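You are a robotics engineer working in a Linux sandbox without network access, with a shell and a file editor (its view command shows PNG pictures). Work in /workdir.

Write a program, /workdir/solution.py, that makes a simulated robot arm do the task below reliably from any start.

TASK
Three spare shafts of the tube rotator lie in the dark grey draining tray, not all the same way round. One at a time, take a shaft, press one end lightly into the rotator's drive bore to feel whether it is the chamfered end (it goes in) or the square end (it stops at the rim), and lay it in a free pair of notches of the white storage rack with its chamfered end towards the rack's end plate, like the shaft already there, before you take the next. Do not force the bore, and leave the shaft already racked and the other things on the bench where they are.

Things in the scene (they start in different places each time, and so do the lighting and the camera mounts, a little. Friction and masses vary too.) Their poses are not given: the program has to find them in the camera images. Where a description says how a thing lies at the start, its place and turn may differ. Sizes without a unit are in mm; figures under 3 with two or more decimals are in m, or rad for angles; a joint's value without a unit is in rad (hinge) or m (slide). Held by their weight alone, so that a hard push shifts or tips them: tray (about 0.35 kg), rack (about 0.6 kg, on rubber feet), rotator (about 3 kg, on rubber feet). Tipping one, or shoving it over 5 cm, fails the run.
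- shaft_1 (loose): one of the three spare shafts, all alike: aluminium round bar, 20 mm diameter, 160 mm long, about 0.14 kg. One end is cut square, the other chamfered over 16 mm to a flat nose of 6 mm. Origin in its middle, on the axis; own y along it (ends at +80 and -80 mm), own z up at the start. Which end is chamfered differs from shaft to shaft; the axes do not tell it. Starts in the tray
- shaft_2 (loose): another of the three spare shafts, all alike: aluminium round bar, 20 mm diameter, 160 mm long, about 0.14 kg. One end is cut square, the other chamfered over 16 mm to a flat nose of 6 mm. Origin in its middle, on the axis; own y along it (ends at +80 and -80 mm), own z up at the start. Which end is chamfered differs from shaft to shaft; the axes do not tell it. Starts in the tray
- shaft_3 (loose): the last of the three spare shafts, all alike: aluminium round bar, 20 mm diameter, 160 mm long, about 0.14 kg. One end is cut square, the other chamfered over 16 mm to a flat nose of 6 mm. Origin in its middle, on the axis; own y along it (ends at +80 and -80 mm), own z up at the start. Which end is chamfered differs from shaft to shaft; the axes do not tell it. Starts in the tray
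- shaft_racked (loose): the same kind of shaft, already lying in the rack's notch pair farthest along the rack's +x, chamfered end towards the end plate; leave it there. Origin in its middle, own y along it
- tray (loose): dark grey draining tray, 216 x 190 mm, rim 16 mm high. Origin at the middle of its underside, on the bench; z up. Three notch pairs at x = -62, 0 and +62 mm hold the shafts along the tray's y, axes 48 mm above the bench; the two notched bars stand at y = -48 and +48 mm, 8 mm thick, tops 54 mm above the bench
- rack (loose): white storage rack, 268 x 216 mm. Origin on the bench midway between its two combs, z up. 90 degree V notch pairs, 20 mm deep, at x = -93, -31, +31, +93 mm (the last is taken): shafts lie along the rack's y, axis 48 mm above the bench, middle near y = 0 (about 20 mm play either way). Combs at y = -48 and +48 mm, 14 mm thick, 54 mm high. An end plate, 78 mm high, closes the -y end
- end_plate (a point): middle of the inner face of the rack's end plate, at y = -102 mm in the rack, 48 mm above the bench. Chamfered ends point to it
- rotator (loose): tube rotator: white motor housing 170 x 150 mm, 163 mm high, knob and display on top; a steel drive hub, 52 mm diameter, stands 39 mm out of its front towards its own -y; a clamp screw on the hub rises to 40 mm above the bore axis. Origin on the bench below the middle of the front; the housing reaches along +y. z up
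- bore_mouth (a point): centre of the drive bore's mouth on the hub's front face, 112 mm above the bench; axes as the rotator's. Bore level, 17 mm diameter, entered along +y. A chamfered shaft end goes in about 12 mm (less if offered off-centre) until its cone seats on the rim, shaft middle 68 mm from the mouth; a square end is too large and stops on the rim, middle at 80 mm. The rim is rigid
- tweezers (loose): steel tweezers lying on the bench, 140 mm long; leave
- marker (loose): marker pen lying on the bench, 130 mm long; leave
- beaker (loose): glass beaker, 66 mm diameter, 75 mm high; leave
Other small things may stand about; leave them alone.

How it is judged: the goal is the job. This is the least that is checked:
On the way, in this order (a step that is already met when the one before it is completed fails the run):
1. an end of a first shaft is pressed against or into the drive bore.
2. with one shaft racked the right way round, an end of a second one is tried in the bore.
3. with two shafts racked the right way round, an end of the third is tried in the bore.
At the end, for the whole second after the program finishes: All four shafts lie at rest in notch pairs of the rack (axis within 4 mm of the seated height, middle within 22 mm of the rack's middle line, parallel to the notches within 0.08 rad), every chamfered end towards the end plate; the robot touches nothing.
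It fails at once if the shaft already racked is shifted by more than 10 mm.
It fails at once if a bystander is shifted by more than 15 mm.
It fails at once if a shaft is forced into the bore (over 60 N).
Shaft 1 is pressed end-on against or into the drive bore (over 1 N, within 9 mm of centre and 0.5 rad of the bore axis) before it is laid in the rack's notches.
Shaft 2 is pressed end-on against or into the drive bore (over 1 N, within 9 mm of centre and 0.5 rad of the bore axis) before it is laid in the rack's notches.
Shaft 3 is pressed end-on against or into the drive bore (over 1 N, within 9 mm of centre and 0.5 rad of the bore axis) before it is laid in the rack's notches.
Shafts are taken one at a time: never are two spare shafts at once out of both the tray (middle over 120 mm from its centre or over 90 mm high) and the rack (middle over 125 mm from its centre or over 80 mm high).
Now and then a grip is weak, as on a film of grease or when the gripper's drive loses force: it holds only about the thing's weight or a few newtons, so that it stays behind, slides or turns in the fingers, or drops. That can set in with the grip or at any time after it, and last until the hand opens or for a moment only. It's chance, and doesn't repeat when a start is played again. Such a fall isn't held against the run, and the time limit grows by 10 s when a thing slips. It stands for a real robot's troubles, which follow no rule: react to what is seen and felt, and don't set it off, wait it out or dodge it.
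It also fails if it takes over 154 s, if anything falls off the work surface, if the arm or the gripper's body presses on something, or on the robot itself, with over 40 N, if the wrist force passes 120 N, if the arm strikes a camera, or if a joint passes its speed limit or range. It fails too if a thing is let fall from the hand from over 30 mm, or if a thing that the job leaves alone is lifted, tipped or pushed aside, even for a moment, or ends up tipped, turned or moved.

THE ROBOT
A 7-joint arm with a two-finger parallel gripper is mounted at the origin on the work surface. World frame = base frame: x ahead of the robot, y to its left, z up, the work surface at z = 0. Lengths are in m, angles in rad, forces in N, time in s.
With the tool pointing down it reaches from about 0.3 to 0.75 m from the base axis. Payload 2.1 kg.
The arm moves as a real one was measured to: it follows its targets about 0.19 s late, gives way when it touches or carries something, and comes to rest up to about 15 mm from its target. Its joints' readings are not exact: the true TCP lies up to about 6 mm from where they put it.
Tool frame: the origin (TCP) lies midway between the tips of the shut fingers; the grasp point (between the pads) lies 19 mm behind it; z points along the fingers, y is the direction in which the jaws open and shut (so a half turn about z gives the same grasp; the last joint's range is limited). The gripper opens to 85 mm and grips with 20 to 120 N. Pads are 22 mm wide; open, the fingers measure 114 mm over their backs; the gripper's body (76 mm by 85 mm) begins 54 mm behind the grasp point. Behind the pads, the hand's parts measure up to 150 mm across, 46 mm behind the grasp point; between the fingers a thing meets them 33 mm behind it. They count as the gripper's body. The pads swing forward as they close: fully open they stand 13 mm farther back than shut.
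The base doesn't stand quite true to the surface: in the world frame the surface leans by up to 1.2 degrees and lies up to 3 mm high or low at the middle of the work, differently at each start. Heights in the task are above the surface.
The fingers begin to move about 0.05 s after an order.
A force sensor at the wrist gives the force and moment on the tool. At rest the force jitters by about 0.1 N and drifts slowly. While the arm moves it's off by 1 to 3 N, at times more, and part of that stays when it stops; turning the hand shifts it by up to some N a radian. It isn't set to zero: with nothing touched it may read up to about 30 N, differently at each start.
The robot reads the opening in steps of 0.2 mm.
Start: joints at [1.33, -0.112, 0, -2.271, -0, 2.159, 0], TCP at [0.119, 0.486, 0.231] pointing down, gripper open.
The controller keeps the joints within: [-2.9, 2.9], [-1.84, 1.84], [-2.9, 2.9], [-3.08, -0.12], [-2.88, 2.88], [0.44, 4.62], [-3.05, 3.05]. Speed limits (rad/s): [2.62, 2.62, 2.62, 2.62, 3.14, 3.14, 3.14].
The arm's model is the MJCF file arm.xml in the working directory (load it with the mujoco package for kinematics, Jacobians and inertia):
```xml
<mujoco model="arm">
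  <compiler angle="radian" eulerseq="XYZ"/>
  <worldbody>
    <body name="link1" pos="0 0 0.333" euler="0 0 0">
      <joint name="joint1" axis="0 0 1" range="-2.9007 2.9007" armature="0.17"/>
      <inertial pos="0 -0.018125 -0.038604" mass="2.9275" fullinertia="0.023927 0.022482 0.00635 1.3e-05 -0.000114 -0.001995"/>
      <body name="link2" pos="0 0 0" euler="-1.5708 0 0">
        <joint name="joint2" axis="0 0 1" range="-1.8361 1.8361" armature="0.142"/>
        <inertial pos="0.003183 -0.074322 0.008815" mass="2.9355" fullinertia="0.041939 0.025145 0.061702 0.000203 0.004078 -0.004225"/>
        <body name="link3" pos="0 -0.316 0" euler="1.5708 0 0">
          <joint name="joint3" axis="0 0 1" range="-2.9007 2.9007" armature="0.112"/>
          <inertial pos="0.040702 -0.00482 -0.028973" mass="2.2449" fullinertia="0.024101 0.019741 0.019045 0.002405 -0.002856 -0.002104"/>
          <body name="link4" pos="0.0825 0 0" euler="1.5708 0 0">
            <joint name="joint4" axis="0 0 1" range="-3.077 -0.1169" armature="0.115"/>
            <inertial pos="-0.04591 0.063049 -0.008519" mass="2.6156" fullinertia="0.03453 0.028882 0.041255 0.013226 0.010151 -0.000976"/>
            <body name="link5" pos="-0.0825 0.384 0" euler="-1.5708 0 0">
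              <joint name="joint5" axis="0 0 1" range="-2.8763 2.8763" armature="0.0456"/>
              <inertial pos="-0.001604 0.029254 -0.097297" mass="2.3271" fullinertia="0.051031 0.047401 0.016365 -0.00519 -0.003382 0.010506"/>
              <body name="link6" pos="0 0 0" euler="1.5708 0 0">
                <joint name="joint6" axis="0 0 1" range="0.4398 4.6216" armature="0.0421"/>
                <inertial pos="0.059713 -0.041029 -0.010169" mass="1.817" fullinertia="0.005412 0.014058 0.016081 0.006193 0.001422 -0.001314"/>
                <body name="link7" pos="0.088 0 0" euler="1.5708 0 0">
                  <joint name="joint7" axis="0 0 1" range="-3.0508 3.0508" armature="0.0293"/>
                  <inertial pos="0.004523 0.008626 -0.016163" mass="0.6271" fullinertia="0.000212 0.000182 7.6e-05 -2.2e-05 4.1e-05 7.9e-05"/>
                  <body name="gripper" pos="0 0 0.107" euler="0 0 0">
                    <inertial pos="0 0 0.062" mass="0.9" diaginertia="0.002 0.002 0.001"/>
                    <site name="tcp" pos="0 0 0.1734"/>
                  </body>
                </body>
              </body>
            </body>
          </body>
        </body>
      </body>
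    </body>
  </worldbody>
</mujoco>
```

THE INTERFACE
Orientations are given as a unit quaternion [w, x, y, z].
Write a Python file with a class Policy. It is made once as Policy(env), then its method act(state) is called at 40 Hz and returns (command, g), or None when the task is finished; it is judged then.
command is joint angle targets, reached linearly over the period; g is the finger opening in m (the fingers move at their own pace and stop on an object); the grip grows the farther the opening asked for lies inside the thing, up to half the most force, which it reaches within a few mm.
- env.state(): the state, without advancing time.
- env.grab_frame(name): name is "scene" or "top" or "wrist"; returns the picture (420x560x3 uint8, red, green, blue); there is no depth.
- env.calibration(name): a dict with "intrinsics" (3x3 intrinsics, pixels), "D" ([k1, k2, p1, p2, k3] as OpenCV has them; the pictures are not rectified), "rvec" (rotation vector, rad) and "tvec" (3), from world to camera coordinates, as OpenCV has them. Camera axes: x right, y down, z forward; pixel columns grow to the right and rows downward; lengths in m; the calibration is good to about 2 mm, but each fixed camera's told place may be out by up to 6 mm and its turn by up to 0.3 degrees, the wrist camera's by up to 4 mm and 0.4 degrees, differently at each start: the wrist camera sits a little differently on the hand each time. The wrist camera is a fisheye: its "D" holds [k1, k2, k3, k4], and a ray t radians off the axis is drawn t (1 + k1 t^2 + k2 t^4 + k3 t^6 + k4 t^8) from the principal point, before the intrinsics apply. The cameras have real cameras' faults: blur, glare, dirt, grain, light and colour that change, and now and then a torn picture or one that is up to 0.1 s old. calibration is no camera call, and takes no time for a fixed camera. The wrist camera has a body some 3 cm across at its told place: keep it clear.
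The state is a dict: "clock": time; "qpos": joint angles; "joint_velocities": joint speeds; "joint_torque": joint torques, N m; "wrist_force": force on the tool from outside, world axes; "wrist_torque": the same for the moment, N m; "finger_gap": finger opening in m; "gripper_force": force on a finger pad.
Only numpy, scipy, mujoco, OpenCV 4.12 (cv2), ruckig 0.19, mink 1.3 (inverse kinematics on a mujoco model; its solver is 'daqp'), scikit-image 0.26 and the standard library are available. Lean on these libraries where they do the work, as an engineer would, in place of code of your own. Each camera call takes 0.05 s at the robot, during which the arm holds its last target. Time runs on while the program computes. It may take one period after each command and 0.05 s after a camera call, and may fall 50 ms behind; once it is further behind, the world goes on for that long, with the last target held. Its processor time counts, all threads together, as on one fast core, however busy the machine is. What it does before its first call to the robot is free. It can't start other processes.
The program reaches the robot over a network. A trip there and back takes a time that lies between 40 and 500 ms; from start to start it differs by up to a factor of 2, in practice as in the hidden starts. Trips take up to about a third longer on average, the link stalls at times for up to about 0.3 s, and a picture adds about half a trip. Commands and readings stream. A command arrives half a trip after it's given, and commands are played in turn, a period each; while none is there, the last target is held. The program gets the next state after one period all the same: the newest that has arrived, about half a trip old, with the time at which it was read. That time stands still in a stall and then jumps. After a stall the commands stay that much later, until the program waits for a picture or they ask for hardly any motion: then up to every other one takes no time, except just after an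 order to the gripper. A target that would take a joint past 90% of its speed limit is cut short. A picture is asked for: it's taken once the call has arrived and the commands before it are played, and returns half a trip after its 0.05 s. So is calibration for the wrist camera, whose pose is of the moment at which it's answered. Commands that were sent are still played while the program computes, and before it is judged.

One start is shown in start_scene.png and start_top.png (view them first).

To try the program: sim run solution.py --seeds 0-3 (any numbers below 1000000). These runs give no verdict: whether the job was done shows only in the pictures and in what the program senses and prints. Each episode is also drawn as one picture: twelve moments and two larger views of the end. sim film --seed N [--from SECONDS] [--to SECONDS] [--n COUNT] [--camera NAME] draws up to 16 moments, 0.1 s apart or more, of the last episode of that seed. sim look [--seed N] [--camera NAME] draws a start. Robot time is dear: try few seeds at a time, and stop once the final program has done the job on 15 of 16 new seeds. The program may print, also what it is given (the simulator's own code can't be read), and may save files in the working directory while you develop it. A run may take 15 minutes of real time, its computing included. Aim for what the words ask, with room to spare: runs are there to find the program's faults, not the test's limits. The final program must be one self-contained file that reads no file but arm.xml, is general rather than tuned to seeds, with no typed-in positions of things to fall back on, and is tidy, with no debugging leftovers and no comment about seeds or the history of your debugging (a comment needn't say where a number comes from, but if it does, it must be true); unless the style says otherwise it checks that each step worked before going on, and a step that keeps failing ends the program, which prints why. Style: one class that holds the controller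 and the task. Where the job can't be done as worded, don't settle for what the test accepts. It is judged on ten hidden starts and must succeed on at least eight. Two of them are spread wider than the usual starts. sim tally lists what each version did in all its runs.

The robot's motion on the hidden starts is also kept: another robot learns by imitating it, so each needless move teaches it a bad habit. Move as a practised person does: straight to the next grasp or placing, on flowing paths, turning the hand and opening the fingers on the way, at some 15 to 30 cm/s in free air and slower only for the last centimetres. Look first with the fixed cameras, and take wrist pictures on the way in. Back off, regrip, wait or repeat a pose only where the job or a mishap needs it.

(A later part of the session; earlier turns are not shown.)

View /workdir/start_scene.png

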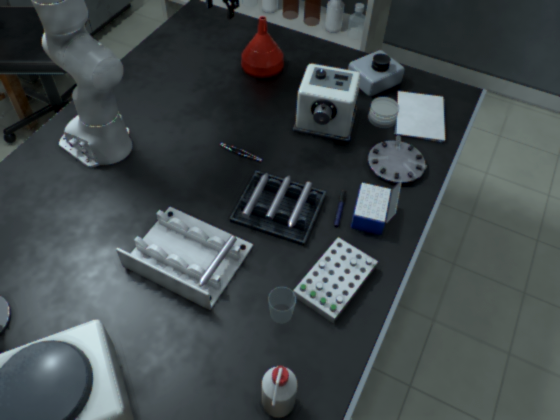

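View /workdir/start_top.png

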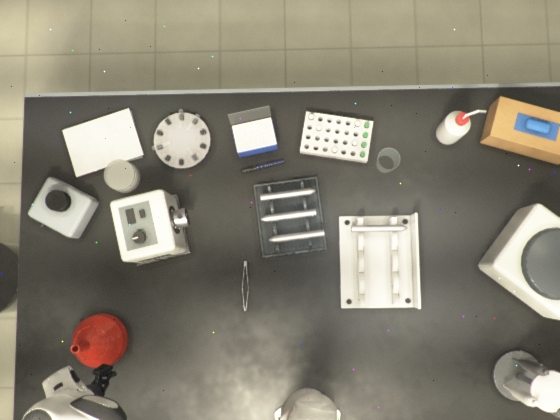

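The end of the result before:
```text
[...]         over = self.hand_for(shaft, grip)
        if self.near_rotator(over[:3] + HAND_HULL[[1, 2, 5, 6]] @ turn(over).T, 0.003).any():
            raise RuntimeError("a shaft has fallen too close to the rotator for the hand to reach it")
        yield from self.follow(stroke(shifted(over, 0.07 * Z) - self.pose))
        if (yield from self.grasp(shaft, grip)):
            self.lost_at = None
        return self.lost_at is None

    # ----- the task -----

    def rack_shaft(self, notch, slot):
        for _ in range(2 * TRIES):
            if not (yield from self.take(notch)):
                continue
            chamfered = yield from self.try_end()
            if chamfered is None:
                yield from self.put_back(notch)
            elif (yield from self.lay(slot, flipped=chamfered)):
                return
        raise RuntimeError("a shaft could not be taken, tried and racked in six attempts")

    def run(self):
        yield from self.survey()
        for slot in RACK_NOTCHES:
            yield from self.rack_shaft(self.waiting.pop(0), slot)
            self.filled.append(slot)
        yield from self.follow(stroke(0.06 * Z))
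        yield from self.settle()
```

```bash
cd /workdir && cat dev/ts.py dev/rec.py dev/drop.py dev/sub.py; ls data | tail -40; sim tally | tail -40
```

```text
from lib import *
ims=[]
for t,waiting,filled in [('425_38',[],[.093,.031,-.031]),('414_24',[0,.062],[.093]),('424_38',[.062],[.093,.031]),('397_10',[],[.093,.031,-.031]),('400_5',[0,.062],[.093]),('403_37',[],[.093,.031,-.031]),('429_34',[],[.093,.031,-.031])]:
    D=load(t);P=S.Policy(None);p=D['pics'];P.waiting=waiting;P.filled=filled
    for i in [i for i in range(3,len(p)) if p[i]['kind']=='top'][:2]:
      for w in(p[i-1],p[i+2]):
        P.tray,P.rack,P.rotator,P.state,P.pose=w['tray'],w['rack'],w['rotator'],w['st'],w['pose'];c=V(w);P.lost_at=P.pose;t0=time.process_time()
        r=[P.measure_fallen(c,g) for g in P.likely_places([c],within=.18)][:4];r.sort(key=lambda a:-a[1]);print('   old',[round(float(match_shaft(V(p[0]),SHAFT_ON_DARK,a)[1]),2) for a,m in r[:1]],end=' ')
        print(t,[(a[:2].round(2),round(float(m),2)) for a,m in r],time.process_time()-t0)
        im=over(c,[placed(loose_shaft(.01,1),r[0][0])] if r else [],1)[20:320,95:465].copy();cv2.putText(im,'%.2f'%(r[0][1] if r else 0),(5,20),0,.7,(0,255,0),2);ims.append(im)
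cv2.imwrite('pics/b.png',mont(ims,5))


_Base = Policy
import pickle, os, time
np.set_printoptions(precision=3, suppress=True, linewidth=200)
class _Env:
    def __init__(s, env, P): s.e, s.P = env, P
    def state(s): return s.e.state()
    def calibration(s, n): return s.e.calibration(n)
    def grab_frame(s, n):
        s.last = s.e.grab_frame(n); return s.last
class Policy(_Base):
    def __init__(s, env):
        s.log, s.pics = [], []
        super().__init__(_Env(env, s))
    def snap(s, v, kind):
        d = {k: np.copy(getattr(s, k)) for k in ('tray', 'rack', 'rotator', 'pose') if hasattr(s, k)}
        s.pics.append(dict(d, kind=kind, im=s.env.last, lens={'intrinsics': v.K, 'D': v.D}, rotation=v.rotation, eye=v.eye, clear=v.clear,
                           held=None if s.held is None else s.held.copy(), st=s.state, i=len(s.log)))
    def wrist_view(s):
        v = yield from super().wrist_view(); s.snap(v, 'wrist'); return v
    def fixed_view(s, n, p=None):
        v = super().fixed_view(n, p); s.snap(v, n); return v
    def act(s, st):
        t = time.process_time()
        try: r = super().act(st)
        except Exception:
            import traceback; print(traceback.format_exc()); r = None
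        if r is None:
            tag = '%.0f_%.0f' % tuple(1e3 * s.pics[0]['eye'][:2])
            print('tag', tag)
            pickle.dump(dict(log=s.log, pics=s.pics, level=s.level), open('/workdir/data/r_%s.pkl' % tag, 'wb'))
        else: s.log.append((st, r, s.reference.q.copy(), time.process_time() - t, s.push.copy()))
        return r


_Rec = Policy
class Policy(_Rec):
    n = 0; since = None; done = 0; count = 0
    def act(s, st):
        r = super().act(st)
        if r is None or not s.pics: return r
        if not hasattr(s, 'plan'):
            g = np.random.default_rng(int(abs(s.pics[0]['eye'][0]) * 1e6) + SALT)
            s.plan = (g.integers(3), g.choice([g.uniform(.3, 1.6), g.uniform(1.6, 4), g.uniform(4, 7.5)])); print('PLAN', s.plan)
        if s.held is not None and len(s.filled) - 1 == s.plan[0] and not s.done: s.count += 1
        if s.count * .025 > s.plan[1] and s.done < 12:
            s.done += 1
            return r[0], 0.023
        return r
def sub(f,*pairs):
    s=open(f).read()
    for a,b in pairs:
        assert s.count(a)==1,(a,s.count(a)); s=s.replace(a,b)
    open(f,'w').write(s)
g12_2925.pkl
g13_2919.pkl
g14_3217.pkl
g15_3518.pkl
g16_3515.pkl
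g17_3542.pkl
g1_1103.pkl
g2_1745.pkl
g3_1744.pkl
g4_1746.pkl
g5_1747.pkl
g6_2316.pkl
g7_2319.pkl
g8_2325.pkl
g9_2322.pkl
id.pkl
id2_5069.pkl
id2_5070.pkl
id2_5072.pkl
id2_5073.pkl
r_393_8.pkl
r_397_10.pkl
r_400_5.pkl
r_401_33.pkl
r_401_34.pkl
r_403_30.pkl
r_403_37.pkl
r_404_33.pkl
r_406_2.pkl
r_414_24.pkl
r_414_41.pkl
r_417_21.pkl
r_418_17.pkl
r_419_12.pkl
r_421_34.pkl
r_422_15.pkl
r_424_38.pkl
r_425_38.pkl
r_429_34.pkl
r_430_7.pkl
version 1, dev/grab.py: 2 runs, on seeds 0-1; peak wrist force 0 N, highest fall 0 mm, largest shift of a thing to be left alone 0 mm
version 2, dev/grab.py: 16 runs, on seeds 2-17; peak wrist force 0 N, highest fall 0 mm, largest shift of a thing to be left alone 0 mm
version 3, dev/id.py: 1 runs, on seeds 1; peak wrist force 2 N, highest fall 0 mm, largest shift of a thing to be left alone 0 mm
version 4, dev/id2.py: 4 runs, on seeds 2-5; peak wrist force 2 N, highest fall 0 mm, largest shift of a thing to be left alone 0 mm
version 5, dev/run.py: 2 runs, on seeds 1-2; peak wrist force 0 N, highest fall 0 mm, largest shift of a thing to be left alone 0 mm
version 6, dev/run.py: 2 runs, on seeds 1-2; peak wrist force 11 N, highest fall 0 mm, largest shift of a thing to be left alone 6 mm
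version 7, dev/run.py: 6 runs, on seeds 3-8; peak wrist force 15 N, highest fall 4 mm, largest shift of a thing to be left alone 12 mm
version 8, dev/run.py: 4 runs, on seeds 3-6; peak wrist force 11 N, highest fall 0 mm, largest shift of a thing to be left alone 7 mm
version 9, dev/rundrop.py: 8 runs, on seeds 20-27; peak wrist force 27 N, highest fall 78 mm, largest shift of a thing to be left alone 26 mm
version 10, dev/rundrop.py: 8 runs, on seeds 30-37; peak wrist force 32 N, highest fall 79 mm, largest shift of a thing to be left alone 6 mm
The program as it stands hasn't run.
```

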